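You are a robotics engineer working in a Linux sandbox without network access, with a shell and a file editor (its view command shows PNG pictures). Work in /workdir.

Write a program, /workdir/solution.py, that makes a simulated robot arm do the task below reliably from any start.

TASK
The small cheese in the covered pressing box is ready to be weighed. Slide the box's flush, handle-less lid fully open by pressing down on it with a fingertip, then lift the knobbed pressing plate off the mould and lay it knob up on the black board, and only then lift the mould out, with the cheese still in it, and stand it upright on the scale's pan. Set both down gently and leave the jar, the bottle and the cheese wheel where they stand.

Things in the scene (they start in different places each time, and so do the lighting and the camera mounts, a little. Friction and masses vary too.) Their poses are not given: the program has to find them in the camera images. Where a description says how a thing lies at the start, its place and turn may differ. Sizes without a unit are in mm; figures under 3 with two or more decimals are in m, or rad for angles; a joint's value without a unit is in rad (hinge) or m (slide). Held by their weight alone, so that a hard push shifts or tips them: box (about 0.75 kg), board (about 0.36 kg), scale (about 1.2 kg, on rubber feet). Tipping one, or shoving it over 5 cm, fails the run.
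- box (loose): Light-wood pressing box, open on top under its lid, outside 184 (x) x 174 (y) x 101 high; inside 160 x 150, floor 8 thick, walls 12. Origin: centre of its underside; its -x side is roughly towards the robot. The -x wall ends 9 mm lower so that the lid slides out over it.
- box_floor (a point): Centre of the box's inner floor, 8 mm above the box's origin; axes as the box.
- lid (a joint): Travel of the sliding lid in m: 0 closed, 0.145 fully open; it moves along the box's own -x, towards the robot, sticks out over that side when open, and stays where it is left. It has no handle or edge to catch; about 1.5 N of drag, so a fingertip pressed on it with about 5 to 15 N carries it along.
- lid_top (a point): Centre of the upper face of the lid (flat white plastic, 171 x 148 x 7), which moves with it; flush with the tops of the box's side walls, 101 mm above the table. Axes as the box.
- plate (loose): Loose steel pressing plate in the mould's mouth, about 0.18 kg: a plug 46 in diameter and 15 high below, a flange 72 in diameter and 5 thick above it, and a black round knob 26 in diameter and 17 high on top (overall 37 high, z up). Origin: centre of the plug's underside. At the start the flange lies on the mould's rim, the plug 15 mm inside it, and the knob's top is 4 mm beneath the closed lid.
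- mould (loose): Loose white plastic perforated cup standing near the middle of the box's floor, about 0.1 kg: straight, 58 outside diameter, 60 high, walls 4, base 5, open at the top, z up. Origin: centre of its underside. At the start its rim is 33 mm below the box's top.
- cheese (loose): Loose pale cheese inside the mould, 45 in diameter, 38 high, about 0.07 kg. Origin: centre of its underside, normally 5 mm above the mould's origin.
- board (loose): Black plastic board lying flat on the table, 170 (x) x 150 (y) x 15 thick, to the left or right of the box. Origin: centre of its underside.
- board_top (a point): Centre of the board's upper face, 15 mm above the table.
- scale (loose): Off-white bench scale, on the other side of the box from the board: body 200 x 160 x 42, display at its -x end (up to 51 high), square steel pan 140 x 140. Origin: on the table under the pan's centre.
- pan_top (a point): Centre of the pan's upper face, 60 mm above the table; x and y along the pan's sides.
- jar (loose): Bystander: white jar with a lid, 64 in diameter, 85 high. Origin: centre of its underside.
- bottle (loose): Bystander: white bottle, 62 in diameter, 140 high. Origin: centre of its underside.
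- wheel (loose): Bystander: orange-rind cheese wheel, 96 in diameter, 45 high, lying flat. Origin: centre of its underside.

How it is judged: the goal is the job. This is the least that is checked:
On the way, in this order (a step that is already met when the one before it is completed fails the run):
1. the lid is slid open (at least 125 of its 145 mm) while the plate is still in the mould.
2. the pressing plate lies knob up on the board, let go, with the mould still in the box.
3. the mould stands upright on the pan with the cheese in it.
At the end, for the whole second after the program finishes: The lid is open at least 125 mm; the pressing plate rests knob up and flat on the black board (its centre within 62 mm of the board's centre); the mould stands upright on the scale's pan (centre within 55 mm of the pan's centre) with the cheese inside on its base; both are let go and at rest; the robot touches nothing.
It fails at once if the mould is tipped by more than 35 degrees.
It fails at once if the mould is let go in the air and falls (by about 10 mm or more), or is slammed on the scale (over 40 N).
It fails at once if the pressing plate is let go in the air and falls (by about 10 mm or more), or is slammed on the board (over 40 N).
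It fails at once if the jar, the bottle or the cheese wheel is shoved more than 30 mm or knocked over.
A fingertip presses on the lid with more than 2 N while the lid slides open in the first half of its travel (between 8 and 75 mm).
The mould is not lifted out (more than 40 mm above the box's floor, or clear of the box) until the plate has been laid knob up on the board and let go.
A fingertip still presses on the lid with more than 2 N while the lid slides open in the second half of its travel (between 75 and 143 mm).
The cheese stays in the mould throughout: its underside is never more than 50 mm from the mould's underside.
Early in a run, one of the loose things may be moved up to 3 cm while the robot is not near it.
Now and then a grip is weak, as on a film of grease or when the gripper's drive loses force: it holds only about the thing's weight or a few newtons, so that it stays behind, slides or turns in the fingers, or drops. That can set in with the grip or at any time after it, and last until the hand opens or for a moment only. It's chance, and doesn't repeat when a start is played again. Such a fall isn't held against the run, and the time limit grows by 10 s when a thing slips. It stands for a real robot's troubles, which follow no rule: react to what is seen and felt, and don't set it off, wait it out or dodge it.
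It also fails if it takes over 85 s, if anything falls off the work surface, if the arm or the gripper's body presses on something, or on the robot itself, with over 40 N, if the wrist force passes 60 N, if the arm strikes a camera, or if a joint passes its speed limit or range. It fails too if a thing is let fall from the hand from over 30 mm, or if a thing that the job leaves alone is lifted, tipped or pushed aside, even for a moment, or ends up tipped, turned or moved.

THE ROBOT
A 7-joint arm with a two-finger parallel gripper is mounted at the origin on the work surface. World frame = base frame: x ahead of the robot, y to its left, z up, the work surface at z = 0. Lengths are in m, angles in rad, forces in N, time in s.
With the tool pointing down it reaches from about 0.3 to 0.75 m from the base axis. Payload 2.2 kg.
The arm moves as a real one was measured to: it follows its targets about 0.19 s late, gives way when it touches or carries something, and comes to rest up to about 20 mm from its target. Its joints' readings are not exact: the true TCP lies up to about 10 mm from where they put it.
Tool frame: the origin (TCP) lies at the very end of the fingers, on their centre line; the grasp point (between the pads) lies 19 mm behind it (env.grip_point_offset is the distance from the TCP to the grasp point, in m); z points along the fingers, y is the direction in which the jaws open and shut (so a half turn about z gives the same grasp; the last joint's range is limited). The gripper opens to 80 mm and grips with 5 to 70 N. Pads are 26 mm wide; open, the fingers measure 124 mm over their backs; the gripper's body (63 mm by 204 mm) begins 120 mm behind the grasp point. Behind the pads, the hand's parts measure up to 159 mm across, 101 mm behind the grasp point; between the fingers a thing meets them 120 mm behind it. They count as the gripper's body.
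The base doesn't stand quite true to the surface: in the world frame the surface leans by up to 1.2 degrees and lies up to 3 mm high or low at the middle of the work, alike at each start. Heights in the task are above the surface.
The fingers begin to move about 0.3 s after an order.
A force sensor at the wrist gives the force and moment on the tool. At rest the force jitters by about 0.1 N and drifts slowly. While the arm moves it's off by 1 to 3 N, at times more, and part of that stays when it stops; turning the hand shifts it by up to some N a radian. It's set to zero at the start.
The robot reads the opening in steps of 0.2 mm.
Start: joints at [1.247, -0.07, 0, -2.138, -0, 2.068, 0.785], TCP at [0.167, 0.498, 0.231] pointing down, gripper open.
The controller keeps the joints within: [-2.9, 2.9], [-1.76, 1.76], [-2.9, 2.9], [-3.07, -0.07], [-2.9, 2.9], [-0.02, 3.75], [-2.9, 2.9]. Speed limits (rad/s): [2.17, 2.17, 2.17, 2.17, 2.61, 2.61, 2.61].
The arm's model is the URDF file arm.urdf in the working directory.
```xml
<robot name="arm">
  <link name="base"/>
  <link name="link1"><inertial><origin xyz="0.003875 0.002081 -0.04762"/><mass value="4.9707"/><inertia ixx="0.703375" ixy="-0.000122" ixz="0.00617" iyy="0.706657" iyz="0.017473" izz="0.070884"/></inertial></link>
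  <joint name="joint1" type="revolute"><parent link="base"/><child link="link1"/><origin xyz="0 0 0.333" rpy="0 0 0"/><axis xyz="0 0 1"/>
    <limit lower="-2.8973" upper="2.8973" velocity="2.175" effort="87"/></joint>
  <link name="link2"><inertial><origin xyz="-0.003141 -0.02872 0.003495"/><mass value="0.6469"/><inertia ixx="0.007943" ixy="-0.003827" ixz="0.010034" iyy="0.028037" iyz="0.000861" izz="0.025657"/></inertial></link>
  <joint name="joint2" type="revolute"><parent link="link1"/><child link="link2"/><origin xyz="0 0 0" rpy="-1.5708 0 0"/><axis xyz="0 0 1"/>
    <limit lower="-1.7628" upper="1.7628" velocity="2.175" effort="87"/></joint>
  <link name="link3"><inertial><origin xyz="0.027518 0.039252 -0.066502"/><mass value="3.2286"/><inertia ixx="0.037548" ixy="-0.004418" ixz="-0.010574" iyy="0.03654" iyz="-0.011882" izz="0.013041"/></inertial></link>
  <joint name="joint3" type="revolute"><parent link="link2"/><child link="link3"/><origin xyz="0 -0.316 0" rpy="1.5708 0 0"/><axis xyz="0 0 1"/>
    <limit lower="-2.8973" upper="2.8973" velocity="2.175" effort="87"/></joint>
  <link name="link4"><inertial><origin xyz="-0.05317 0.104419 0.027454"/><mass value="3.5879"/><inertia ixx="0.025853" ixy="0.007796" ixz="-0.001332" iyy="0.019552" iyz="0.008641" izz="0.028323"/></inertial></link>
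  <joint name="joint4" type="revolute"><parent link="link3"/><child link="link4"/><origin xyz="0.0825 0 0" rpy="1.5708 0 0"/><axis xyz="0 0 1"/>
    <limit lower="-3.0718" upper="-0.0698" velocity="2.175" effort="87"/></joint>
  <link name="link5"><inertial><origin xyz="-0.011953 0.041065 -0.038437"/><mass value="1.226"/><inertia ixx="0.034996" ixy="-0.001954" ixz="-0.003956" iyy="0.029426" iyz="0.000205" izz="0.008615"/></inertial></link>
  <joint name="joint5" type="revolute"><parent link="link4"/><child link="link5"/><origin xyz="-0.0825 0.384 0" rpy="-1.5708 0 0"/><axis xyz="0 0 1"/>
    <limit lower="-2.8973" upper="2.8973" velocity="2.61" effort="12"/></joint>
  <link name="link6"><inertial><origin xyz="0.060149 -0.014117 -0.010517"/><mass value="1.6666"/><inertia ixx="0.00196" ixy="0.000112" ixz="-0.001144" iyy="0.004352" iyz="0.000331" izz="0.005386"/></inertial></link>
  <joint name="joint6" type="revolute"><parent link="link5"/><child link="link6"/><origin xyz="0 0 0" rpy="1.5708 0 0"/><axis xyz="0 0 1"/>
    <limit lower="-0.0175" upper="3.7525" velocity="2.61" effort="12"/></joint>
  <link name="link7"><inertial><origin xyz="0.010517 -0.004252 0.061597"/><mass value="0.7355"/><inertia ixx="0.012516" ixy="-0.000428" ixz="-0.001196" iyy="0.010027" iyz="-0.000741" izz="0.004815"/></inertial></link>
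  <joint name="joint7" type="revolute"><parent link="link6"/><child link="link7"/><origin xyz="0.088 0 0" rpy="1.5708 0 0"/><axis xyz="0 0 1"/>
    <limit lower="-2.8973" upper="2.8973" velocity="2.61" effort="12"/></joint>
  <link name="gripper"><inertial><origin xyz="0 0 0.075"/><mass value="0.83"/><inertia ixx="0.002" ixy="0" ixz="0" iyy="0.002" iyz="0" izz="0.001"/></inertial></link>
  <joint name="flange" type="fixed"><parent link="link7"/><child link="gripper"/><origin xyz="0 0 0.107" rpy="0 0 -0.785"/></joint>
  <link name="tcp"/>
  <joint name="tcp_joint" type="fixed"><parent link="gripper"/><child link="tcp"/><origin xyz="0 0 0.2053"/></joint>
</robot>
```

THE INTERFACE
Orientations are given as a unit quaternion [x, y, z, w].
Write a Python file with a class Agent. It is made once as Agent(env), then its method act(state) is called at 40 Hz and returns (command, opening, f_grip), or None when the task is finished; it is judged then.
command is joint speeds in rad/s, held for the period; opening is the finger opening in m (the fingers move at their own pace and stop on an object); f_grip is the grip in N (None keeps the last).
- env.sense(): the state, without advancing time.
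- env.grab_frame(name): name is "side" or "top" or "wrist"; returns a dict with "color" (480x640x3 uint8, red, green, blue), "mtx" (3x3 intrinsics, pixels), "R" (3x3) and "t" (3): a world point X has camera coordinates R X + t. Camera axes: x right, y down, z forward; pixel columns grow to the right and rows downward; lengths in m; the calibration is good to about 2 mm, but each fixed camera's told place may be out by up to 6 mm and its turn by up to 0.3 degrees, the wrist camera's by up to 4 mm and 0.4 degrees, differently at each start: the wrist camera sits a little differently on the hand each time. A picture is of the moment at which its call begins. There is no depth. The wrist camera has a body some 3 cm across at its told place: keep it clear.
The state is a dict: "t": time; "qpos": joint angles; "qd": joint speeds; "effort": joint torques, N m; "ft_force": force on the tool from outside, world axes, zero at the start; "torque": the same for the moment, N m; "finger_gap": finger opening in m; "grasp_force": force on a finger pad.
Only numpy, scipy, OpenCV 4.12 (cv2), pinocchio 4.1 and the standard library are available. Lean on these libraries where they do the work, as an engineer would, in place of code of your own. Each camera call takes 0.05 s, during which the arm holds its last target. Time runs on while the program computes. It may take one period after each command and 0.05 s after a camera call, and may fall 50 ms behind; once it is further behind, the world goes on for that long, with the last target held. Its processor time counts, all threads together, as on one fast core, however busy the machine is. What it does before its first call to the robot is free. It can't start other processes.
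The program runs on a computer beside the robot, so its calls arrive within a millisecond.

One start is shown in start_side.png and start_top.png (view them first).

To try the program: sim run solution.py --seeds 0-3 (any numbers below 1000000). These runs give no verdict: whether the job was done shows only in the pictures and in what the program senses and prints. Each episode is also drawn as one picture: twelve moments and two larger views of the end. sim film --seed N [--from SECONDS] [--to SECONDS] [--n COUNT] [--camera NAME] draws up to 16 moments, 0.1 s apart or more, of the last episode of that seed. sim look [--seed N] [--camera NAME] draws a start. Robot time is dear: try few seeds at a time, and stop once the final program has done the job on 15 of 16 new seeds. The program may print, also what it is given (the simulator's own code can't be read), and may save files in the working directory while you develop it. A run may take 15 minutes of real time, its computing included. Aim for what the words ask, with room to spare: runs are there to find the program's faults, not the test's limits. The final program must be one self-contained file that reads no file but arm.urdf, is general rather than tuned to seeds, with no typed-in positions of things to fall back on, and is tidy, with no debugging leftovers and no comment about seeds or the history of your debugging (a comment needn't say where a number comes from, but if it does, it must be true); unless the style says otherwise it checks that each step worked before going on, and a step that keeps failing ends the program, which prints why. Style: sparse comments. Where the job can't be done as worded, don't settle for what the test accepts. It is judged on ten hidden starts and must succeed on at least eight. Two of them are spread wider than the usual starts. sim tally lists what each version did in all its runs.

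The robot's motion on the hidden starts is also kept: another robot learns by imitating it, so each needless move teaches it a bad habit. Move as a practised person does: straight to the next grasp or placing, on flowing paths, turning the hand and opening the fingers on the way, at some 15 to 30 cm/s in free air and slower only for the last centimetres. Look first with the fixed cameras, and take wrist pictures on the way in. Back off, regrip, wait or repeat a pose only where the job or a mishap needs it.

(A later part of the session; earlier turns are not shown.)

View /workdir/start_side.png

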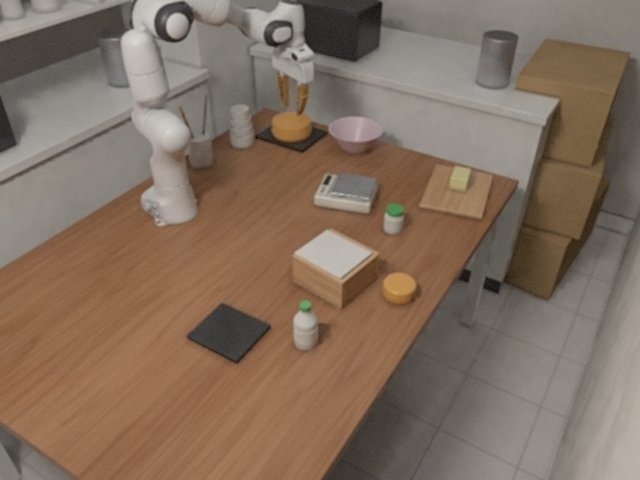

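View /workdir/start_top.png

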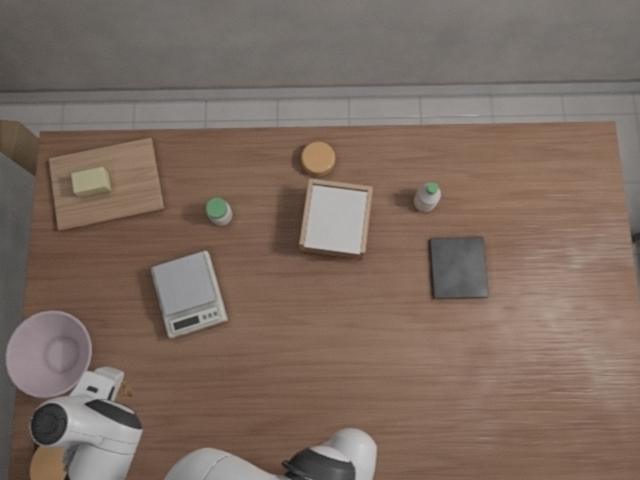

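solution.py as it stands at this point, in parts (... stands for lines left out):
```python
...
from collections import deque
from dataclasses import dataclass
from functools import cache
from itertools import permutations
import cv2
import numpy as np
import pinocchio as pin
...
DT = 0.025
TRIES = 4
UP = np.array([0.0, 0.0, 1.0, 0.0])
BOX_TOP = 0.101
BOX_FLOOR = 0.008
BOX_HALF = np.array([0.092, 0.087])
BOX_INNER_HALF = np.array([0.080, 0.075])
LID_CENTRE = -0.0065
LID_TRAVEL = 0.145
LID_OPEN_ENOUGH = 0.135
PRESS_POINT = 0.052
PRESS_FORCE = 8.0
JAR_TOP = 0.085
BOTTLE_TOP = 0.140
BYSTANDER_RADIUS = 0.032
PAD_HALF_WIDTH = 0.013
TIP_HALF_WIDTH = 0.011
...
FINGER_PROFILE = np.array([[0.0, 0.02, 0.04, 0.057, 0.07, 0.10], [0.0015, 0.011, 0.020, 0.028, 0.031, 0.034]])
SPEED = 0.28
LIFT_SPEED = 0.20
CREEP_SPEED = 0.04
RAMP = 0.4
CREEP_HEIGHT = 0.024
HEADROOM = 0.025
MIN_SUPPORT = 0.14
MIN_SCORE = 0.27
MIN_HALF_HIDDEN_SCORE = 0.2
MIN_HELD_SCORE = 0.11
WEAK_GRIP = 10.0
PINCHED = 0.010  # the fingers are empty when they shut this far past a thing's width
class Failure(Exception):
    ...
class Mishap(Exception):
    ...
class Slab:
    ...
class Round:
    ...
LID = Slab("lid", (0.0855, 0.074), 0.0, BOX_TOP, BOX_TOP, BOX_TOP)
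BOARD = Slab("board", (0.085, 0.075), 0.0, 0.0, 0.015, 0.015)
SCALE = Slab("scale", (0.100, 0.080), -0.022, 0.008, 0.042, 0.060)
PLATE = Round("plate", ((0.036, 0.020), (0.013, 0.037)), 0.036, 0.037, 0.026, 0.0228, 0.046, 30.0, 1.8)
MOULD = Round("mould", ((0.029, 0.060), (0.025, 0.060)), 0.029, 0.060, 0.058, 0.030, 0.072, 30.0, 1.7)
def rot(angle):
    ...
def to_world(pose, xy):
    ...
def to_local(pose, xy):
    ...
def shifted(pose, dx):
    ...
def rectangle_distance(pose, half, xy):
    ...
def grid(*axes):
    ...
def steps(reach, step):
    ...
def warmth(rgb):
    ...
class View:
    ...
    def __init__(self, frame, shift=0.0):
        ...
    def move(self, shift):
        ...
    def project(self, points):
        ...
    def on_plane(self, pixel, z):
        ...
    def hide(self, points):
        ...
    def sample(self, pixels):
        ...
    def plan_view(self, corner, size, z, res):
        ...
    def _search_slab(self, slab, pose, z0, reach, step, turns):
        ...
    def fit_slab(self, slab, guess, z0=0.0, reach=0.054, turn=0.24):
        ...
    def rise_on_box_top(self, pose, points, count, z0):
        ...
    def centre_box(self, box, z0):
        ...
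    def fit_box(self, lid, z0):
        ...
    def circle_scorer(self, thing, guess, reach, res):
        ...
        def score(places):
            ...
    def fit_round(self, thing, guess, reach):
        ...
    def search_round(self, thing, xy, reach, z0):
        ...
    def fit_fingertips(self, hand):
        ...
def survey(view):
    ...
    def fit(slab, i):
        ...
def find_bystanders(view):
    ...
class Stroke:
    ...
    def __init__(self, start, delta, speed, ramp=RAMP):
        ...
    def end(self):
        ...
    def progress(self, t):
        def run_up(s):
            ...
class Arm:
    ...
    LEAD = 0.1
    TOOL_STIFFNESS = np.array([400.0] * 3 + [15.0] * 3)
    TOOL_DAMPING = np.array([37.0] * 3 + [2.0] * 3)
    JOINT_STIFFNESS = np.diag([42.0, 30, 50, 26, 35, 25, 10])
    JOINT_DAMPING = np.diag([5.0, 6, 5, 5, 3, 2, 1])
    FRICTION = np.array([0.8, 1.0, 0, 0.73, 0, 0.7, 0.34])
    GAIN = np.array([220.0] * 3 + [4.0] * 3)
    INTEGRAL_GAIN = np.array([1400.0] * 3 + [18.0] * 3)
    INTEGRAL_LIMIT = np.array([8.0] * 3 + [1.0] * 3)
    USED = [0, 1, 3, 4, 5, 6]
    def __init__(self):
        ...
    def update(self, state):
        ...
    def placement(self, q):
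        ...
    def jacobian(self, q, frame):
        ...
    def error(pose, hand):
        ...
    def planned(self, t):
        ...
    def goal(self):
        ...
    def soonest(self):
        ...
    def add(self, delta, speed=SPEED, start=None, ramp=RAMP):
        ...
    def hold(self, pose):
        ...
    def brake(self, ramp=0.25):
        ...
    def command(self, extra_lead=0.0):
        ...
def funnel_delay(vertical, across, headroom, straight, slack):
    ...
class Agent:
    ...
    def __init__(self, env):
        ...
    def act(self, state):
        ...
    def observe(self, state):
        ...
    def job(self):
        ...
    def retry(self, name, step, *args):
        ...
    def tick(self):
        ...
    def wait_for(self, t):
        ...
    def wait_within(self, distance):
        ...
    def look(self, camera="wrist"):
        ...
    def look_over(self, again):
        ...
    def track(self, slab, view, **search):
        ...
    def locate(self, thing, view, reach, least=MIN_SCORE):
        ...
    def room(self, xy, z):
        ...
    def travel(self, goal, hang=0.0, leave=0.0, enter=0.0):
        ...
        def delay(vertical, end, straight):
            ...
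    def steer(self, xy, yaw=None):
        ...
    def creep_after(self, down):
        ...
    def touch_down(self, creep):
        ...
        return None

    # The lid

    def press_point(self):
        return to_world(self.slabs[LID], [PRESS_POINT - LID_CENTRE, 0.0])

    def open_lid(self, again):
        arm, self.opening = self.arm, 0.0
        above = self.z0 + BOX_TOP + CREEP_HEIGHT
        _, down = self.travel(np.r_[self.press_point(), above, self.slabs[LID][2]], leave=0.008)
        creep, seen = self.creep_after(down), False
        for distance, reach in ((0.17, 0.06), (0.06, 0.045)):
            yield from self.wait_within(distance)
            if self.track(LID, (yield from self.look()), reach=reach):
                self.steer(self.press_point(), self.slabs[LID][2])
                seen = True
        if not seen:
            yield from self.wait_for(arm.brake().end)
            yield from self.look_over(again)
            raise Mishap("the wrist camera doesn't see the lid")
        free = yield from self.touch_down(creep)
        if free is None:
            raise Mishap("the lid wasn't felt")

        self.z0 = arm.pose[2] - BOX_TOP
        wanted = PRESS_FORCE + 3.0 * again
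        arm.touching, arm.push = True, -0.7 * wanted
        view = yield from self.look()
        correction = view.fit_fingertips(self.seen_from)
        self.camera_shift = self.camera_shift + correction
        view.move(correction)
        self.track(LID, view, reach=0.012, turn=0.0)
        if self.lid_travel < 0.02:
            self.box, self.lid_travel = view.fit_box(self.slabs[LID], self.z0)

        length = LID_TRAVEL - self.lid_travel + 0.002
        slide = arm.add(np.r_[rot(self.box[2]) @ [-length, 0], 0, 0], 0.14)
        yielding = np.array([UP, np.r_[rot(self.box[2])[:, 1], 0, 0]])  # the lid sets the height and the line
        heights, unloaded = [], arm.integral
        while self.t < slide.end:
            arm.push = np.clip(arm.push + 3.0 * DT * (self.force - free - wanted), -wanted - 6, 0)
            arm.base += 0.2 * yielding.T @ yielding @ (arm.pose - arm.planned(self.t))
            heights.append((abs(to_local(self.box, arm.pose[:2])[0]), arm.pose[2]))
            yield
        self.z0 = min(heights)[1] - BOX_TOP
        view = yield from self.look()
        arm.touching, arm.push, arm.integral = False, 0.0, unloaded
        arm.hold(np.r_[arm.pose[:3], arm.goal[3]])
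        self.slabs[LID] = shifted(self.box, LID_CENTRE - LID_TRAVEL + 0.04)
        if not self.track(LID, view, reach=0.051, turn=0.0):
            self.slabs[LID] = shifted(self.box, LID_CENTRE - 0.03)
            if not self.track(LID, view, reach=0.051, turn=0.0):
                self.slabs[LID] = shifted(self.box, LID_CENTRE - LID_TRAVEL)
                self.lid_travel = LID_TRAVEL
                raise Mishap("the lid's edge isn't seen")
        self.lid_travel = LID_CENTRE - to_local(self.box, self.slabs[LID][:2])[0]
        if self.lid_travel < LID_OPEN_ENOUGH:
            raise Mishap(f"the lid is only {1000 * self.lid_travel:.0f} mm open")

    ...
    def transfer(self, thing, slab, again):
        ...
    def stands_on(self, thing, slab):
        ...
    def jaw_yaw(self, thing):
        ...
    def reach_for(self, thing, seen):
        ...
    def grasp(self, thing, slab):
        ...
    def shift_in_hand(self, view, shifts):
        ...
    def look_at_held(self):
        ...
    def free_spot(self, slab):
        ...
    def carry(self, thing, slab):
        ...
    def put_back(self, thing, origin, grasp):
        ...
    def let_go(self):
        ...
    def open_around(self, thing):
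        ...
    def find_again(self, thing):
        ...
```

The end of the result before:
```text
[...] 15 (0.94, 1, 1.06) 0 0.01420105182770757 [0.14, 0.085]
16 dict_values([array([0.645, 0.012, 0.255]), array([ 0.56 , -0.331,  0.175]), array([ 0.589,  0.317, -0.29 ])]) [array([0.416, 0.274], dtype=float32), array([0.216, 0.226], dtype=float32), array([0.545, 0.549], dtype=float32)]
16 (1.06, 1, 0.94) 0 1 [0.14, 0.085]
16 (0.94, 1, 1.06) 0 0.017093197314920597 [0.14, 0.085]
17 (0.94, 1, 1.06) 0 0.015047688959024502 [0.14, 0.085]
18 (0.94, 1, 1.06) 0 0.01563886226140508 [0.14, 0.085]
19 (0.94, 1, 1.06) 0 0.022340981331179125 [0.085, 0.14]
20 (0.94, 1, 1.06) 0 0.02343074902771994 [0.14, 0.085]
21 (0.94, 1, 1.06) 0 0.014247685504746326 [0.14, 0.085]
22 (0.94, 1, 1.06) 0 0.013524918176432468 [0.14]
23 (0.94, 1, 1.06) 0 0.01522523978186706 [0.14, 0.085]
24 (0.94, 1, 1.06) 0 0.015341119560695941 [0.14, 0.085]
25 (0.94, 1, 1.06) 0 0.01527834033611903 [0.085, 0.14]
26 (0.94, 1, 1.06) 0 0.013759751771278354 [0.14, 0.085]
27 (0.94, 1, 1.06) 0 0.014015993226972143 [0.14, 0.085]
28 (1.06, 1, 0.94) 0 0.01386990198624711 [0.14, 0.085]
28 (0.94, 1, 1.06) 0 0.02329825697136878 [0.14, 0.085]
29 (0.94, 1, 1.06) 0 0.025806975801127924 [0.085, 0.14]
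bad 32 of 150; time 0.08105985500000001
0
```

```bash
cd /workdir; python3 - <<'E'
exec(open('dev/ed.py').read())
rep('''view.fit_box(self.slabs[LID], self.z0)
''','''view.fit_box(self.slabs[LID], self.z0)
        else:
            self.lid_travel = self.travel_seen()
''')
rep('''        self.lid_travel = LID_CENTRE - to_local(self.box, self.slabs[LID][:2])[0]
''','''        self.lid_travel = self.travel_seen()
''')
rep('''    def open_lid(self''','''    def travel_seen(self):
        return LID_CENTRE - to_local(self.box, self.slabs[LID][:2])[0]

    def open_lid(self''')
save()
E
sim run solution.py --seeds 200-207
```

```text
seed 200: ran (19.67 s)
  peaks (forces smoothed over 0.04 s; joint_speed as a share of its limit): {'wrist_N': 9.37, 'joint_speed': 0.44}
  printed:
    Done.
seed 201: ran (20.72 s)
  peaks (forces smoothed over 0.04 s; joint_speed as a share of its limit): {'wrist_N': 9.16, 'joint_speed': 0.55}
  printed:
    Done.
seed 202: ran (18.77 s)
  peaks (forces smoothed over 0.04 s; joint_speed as a share of its limit): {'wrist_N': 8.75, 'joint_speed': 0.37}
  printed:
    Done.
seed 203: ran (20.67 s)
  peaks (forces smoothed over 0.04 s; joint_speed as a share of its limit): {'wrist_N': 8.88, 'joint_speed': 0.55}
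  printed:
    Done.
seed 204: ran (18.77 s)
  peaks (forces smoothed over 0.04 s; joint_speed as a share of its limit): {'wrist_N': 8.95, 'joint_speed': 0.36}
  printed:
    Done.
seed 205: ran (18.0 s)
  peaks (forces smoothed over 0.04 s; joint_speed as a share of its limit): {'wrist_N': 9.01, 'joint_speed': 0.38}
  printed:
    Done.
seed 206: ran (20.35 s)
  peaks (forces smoothed over 0.04 s; joint_speed as a share of its limit): {'wrist_N': 9.42, 'joint_speed': 0.61}
  printed:
    Done.
seed 207: ran (18.22 s)
  peaks (forces smoothed over 0.04 s; joint_speed as a share of its limit): {'wrist_N': 9.31, 'joint_speed': 0.41}
  printed:
    Done.
seed 200 drawn, picture: /workdir/pics/film_70_200.png
seed 201 drawn, picture: /workdir/pics/film_70_201.png
seed 202 drawn, picture: /workdir/pics/film_70_202.png
seed 203 drawn, picture: /workdir/pics/film_70_203.png
seed 204 drawn, picture: /workdir/pics/film_70_204.png
seed 205 drawn, picture: /workdir/pics/film_70_205.png
seed 206 drawn, picture: /workdir/pics/film_70_206.png
seed 207 drawn, picture: /workdir/pics/film_70_207.png
8 run
```

```bash
cd /workdir; sim run solution.py --seeds 208-215 | grep -v drawn; python3 - <<'E'
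import cv2,glob,numpy as np
ims=[]
for s in range(200,216):
    im=cv2.imread(glob.glob(f'pics/film_*_{s}.png')[0]); e=cv2.resize(im[675:],(960,360),interpolation=cv2.INTER_AREA)
    ims.append(cv2.putText(e,str(s),(380,25),0,.8,(0,255,255),2))
for k in (0,1): cv2.imwrite(f'pics/end{k}.png',np.vstack([np.hstack(ims[i:i+2]) for i in range(8*k,8*k+8,2)]))
E
```

View /workdir/pics/end0.png

View /workdir/pics/end1.png

```text
seed 208: ran (17.95 s)
  peaks (forces smoothed over 0.04 s; joint_speed as a share of its limit): {'wrist_N': 8.95, 'joint_speed': 0.43}
  printed:
    Done.
seed 209: ran (18.9 s)
  peaks (forces smoothed over 0.04 s; joint_speed as a share of its limit): {'wrist_N': 9.06, 'joint_speed': 0.38}
  printed:
    Done.
seed 210: ran (18.9 s)
  peaks (forces smoothed over 0.04 s; joint_speed as a share of its limit): {'wrist_N': 9.03, 'joint_speed': 0.39}
  printed:
    Done.
seed 211: ran (18.35 s)
  peaks (forces smoothed over 0.04 s; joint_speed as a share of its limit): {'wrist_N': 8.81, 'joint_speed': 0.42}
  printed:
    Done.
seed 212: ran (18.4 s)
  peaks (forces smoothed over 0.04 s; joint_speed as a share of its limit): {'wrist_N': 8.8, 'joint_speed': 0.5}
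  printed:
    Done.
seed 213: ran (21.27 s)
  peaks (forces smoothed over 0.04 s; joint_speed as a share of its limit): {'wrist_N': 9.45, 'joint_speed': 0.5}
  printed:
    7.3 s, laying the plate on the board: it slipped out of the fingers
    Done.
seed 214: ran (19.15 s)
  peaks (forces smoothed over 0.04 s; joint_speed as a share of its limit): {'wrist_N': 9.36, 'joint_speed': 0.44}
  printed:
    Done.
seed 215: ran (18.65 s)
  peaks (forces smoothed over 0.04 s; joint_speed as a share of its limit): {'wrist_N': 9.1, 'joint_speed': 0.46}
  printed:
    Done.
8 run
```

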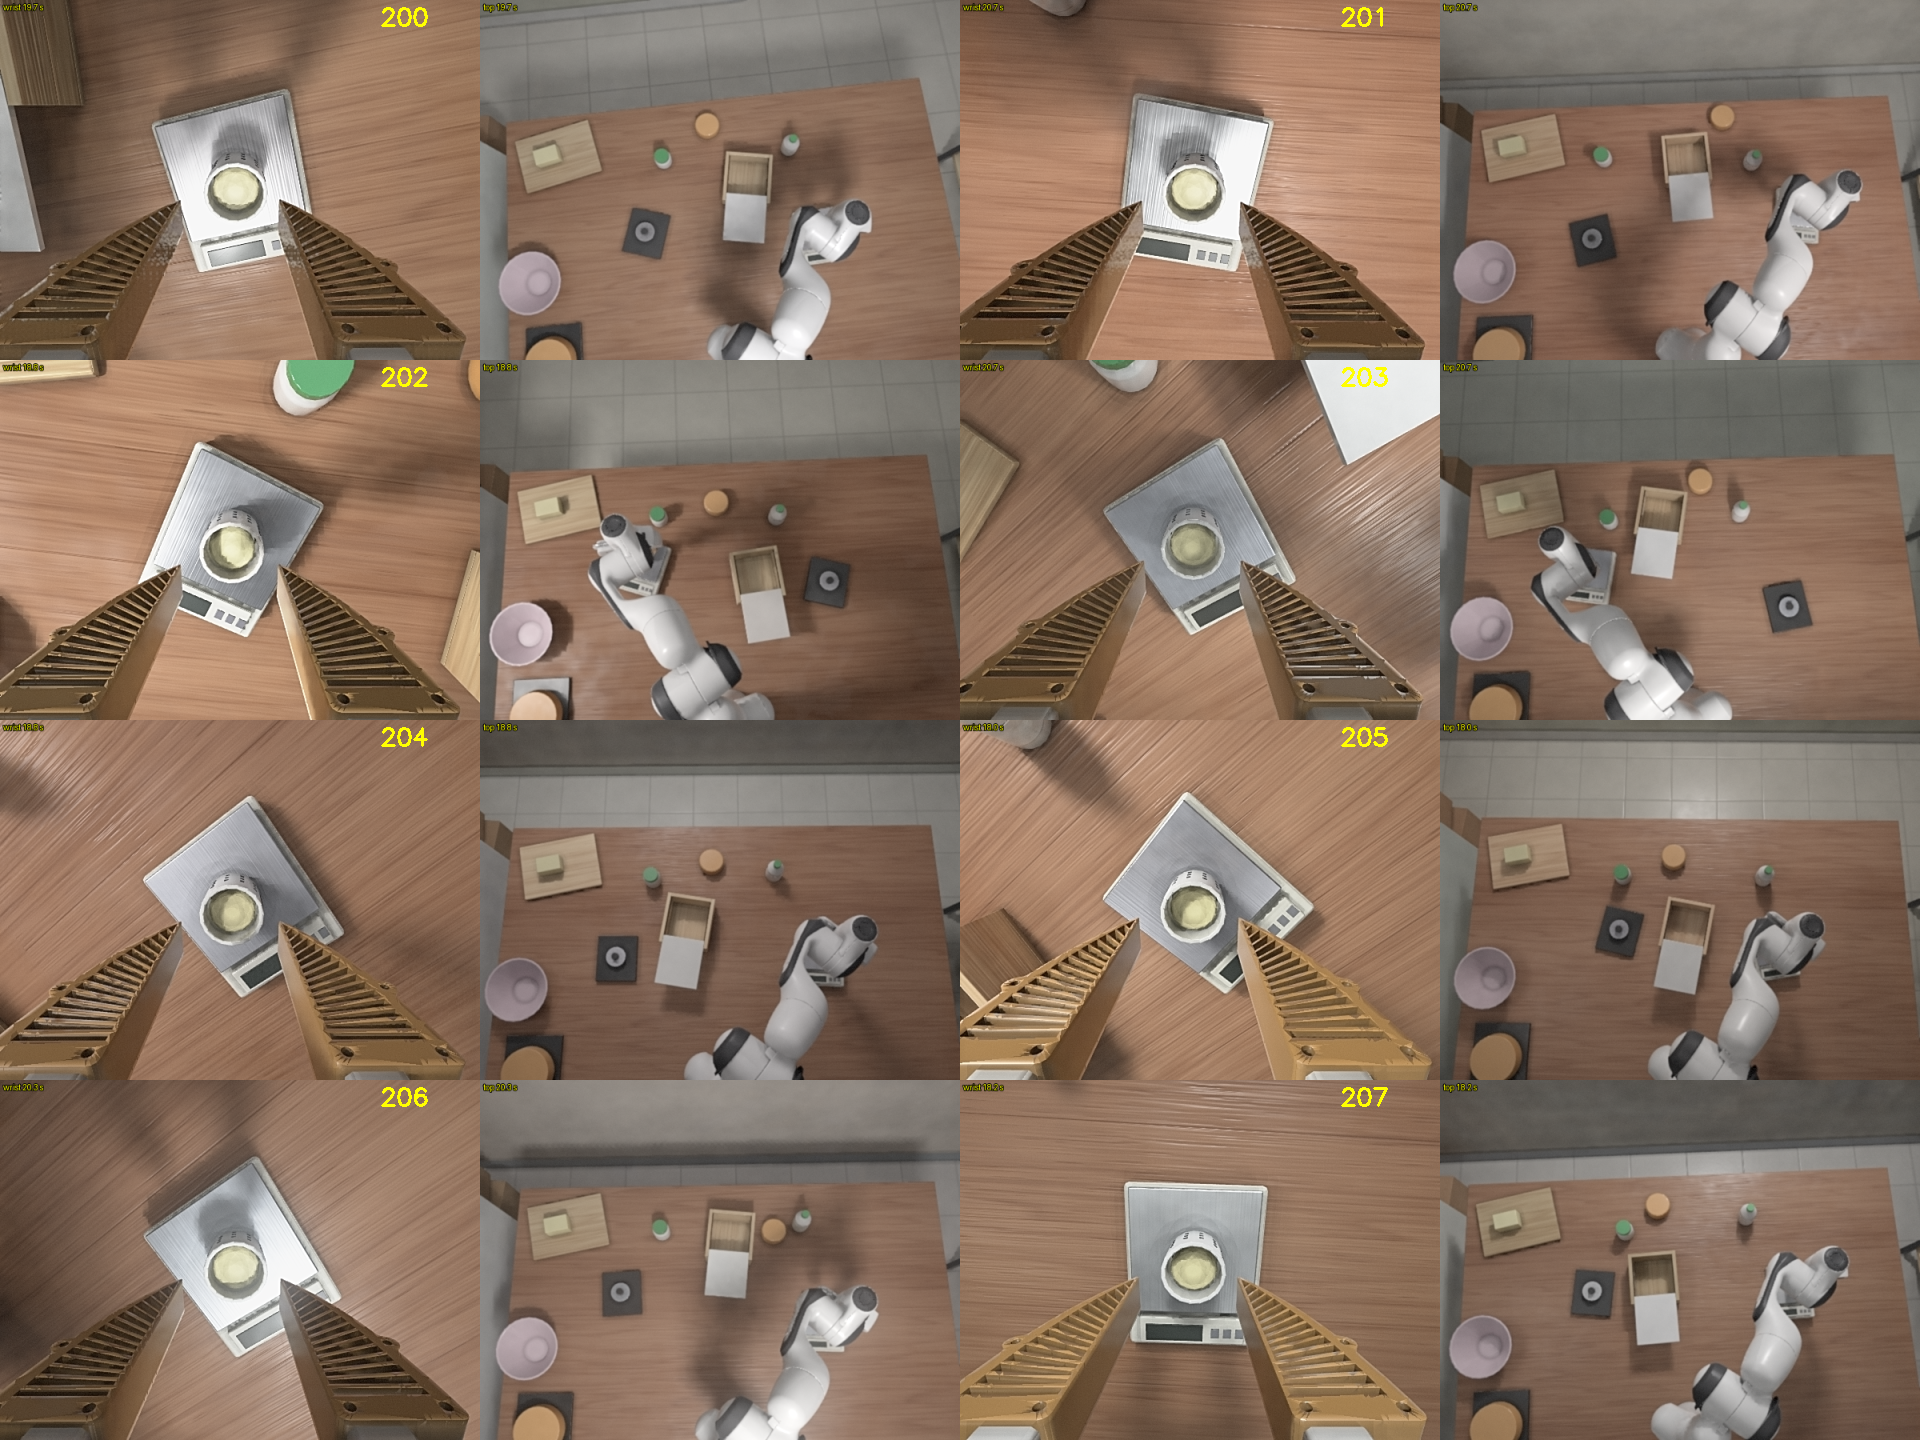

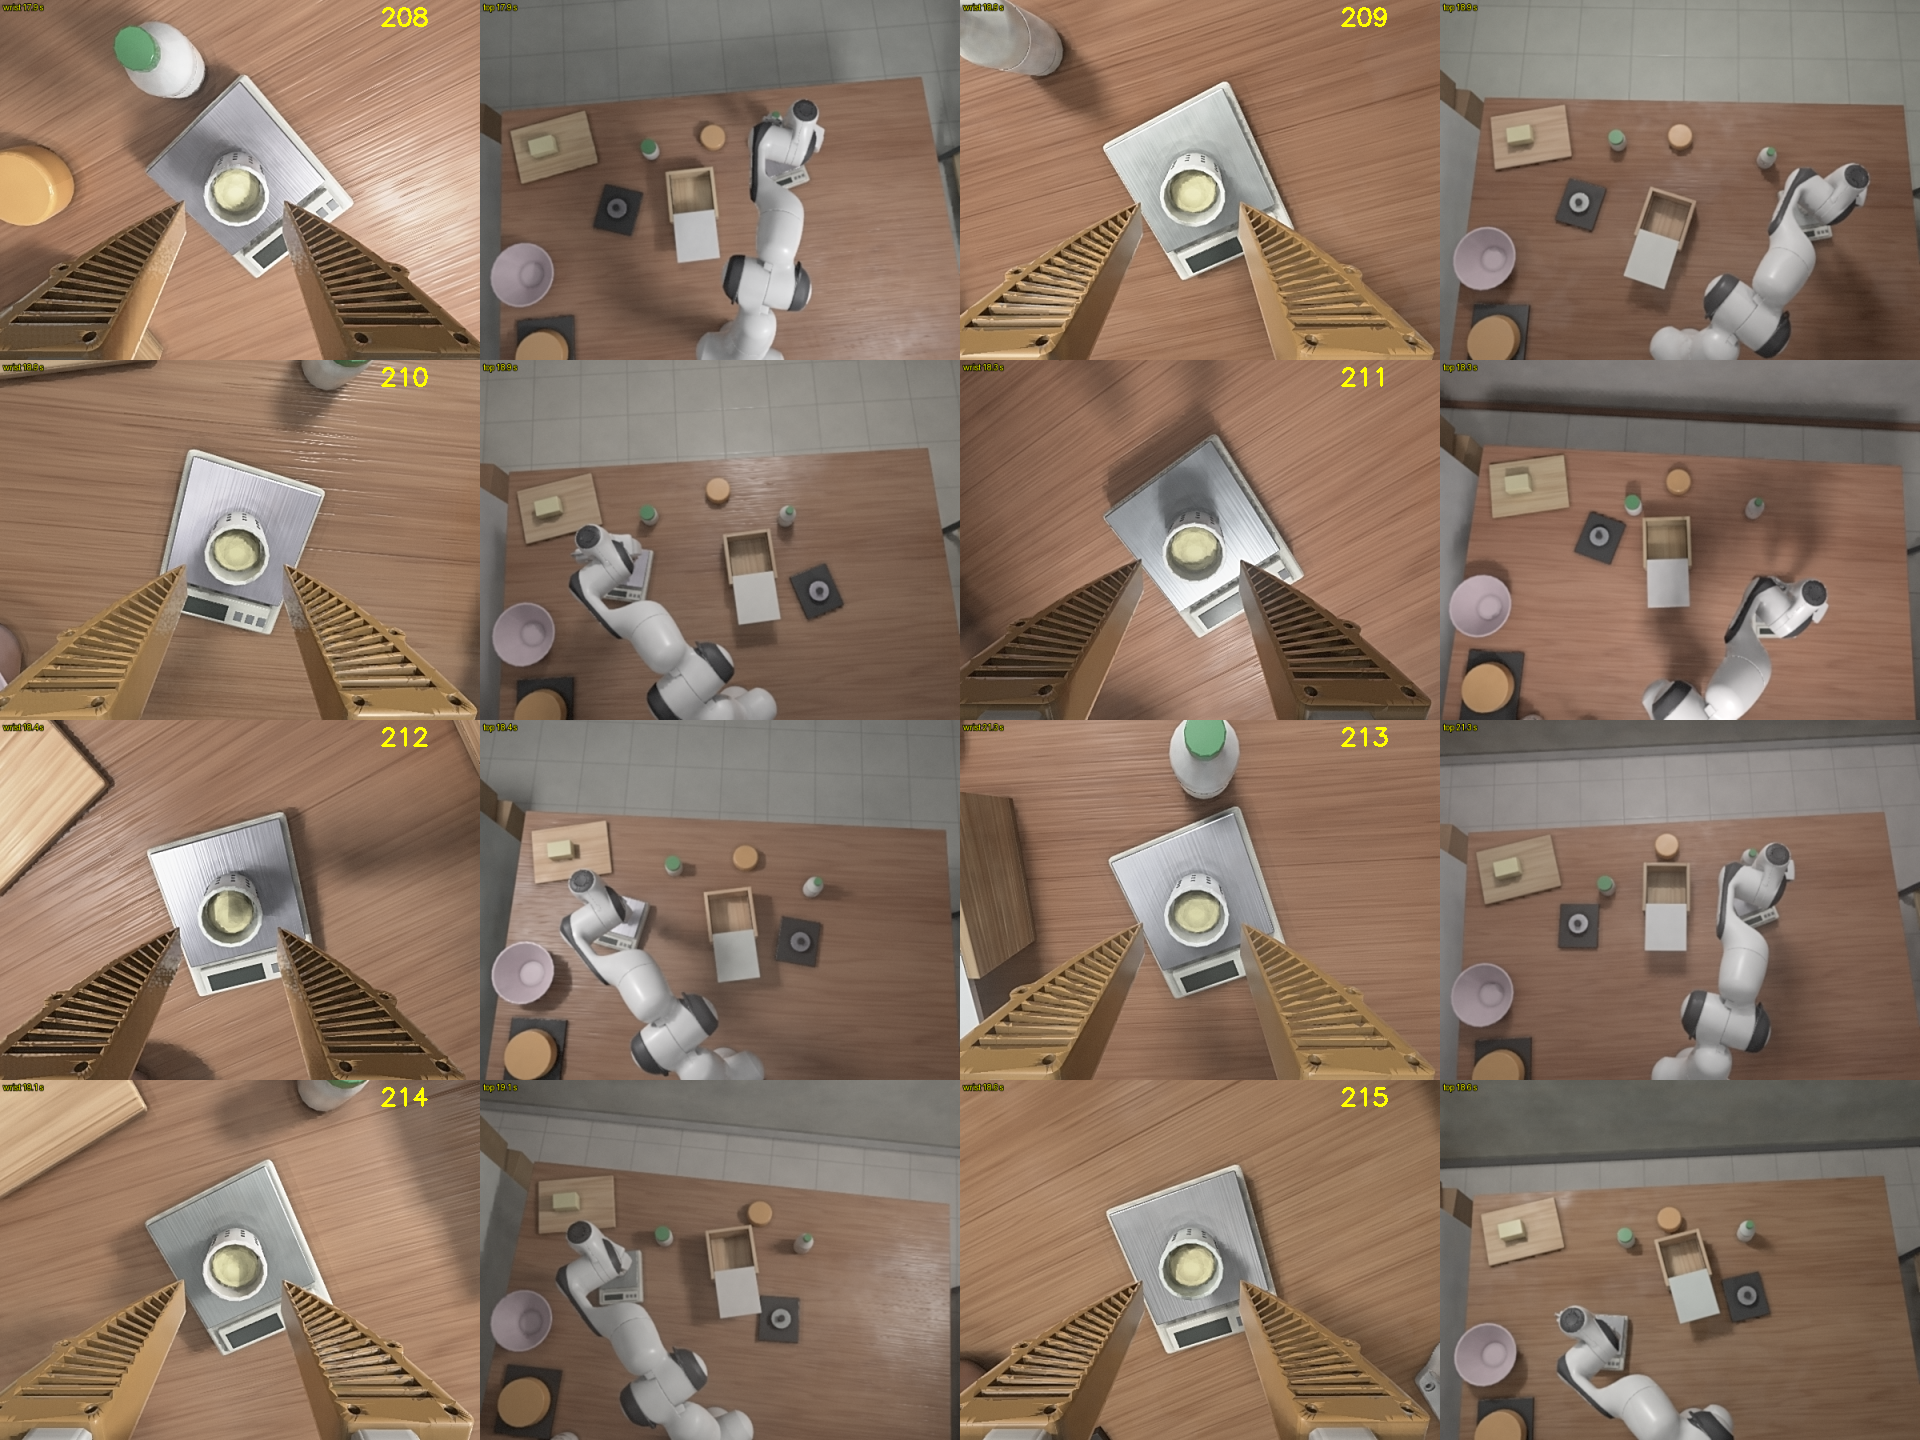

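```bash
cd /workdir; a=$(sim film --seed 213 --from 6.6 --to 9.6 --n 16 --camera wrist | grep -o '/workdir.*png'); cp $a pics/a.png; b=$(sim film --seed 214 --from 7.6 --to 12 --n 16 --camera wrist | grep -o '/workdir.*png'); cp $b pics/b.png; sim tally | tail -20; grep -n -i "seed\|debug\|pickle" solution.py; wc -l solution.py
```

View /workdir/pics/a.png

View /workdir/pics/b.png

```text
version 1, dev/grab.py: 42 runs, on seeds 0-11,100-129; peak wrist force 0 N, highest fall 0 mm, largest shift of a thing to be left alone 0 mm
version 2, dev/probe.py: 1 runs, on seeds 1; peak wrist force 10 N, highest fall 0 mm, largest shift of a thing to be left alone 0 mm
version 3, dev/logged.py: 1 runs, on seeds 1; peak wrist force 10 N, highest fall 1 mm, largest shift of a thing to be left alone 0 mm
version 4, dev/logged.py: 6 runs, on seeds 2-7; peak wrist force 11 N, highest fall 1 mm, largest shift of a thing to be left alone 0 mm
version 5, dev/logged.py: 8 runs, on seeds 8-15; peak wrist force 10 N, highest fall 1 mm, largest shift of a thing to be left alone 0 mm
version 6, dev/logged.py: 1 runs, on seeds 15; peak wrist force 9 N, highest fall 1 mm, largest shift of a thing to be left alone 0 mm
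version 7, dev/logged.py: 2 runs, on seeds 10-11; peak wrist force 10 N, highest fall 85 mm, largest shift of a thing to be left alone 0 mm
version 8, dev/logged.py: 1 runs, on seeds 16; peak wrist force 19 N, highest fall 1 mm, largest shift of a thing to be left alone 0 mm
version 9, solution.py as it stands: 16 runs, on seeds 200-215; peak wrist force 9 N, highest fall 2 mm, largest shift of a thing to be left alone 0 mm
875 solution.py
```

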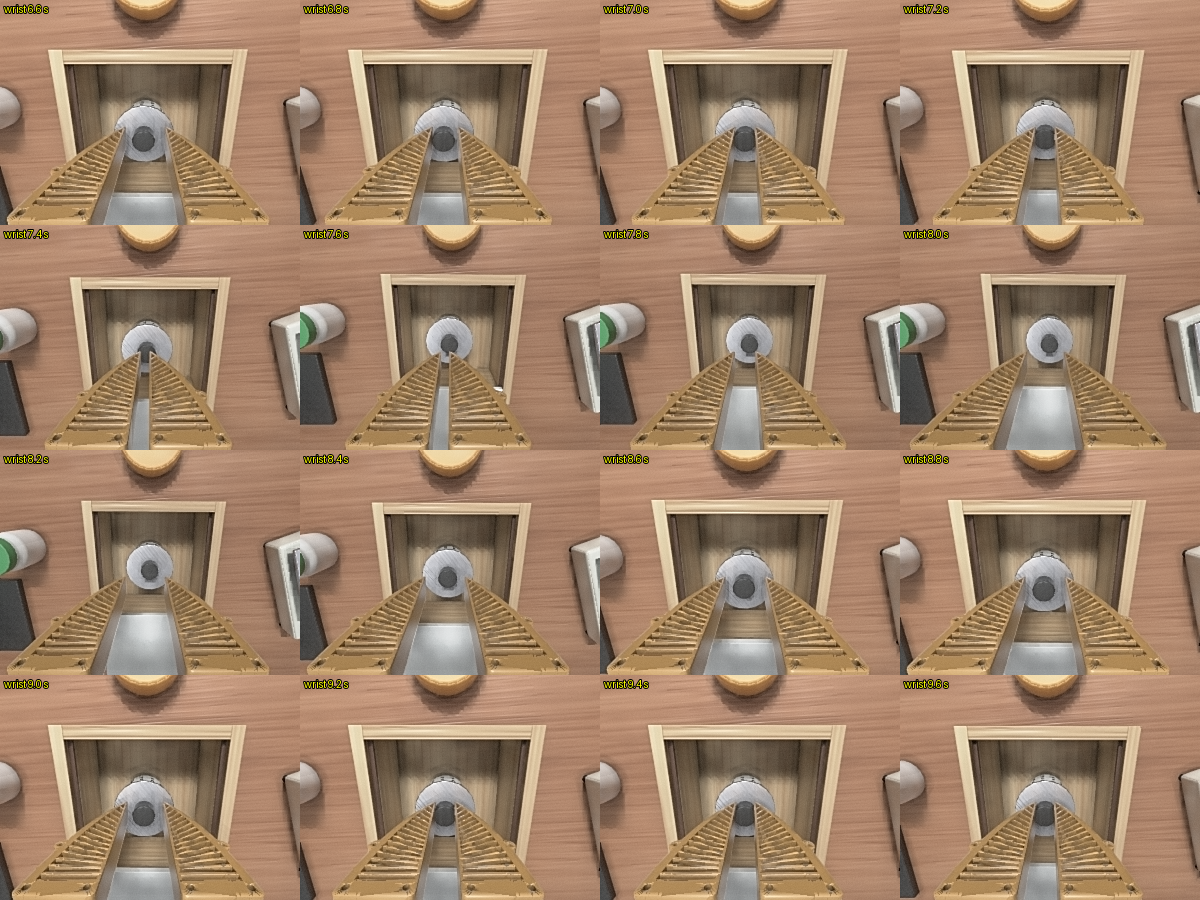

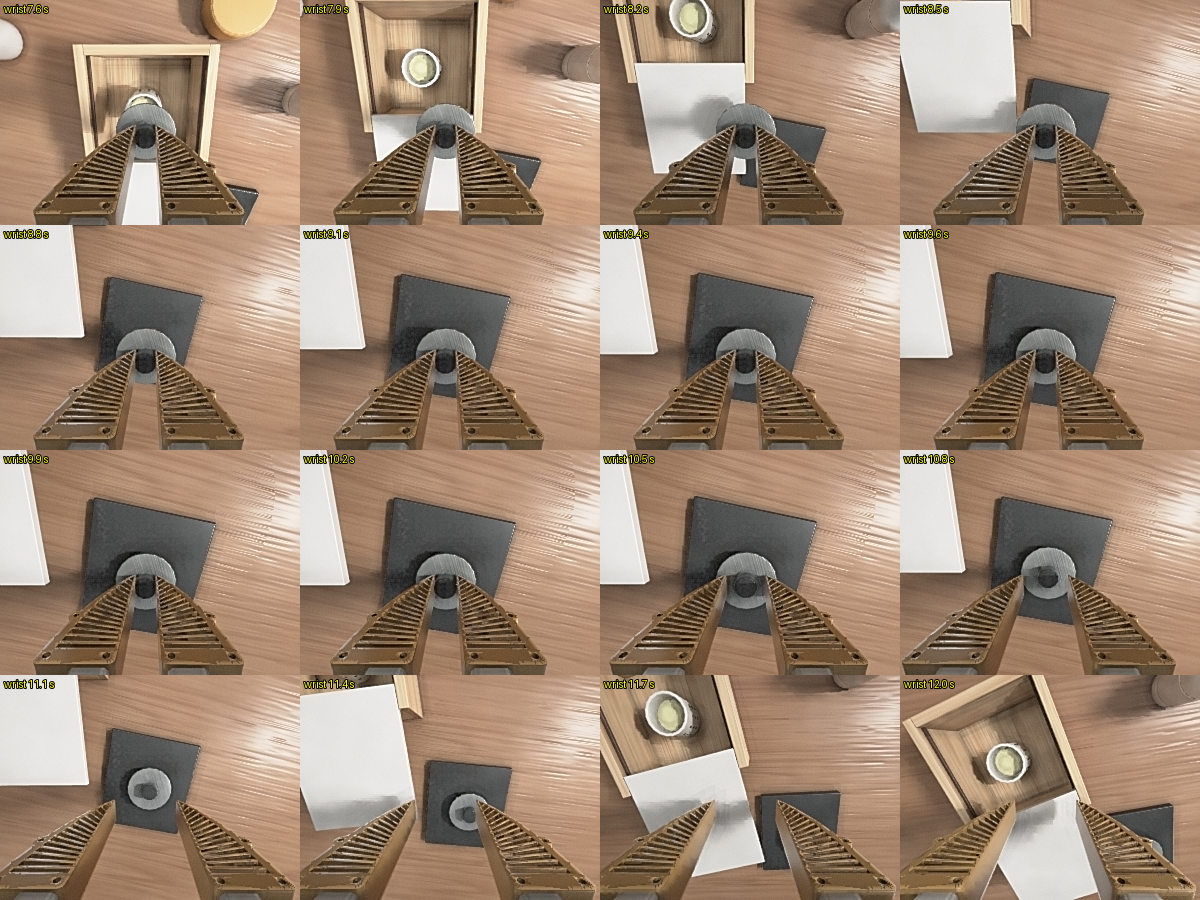

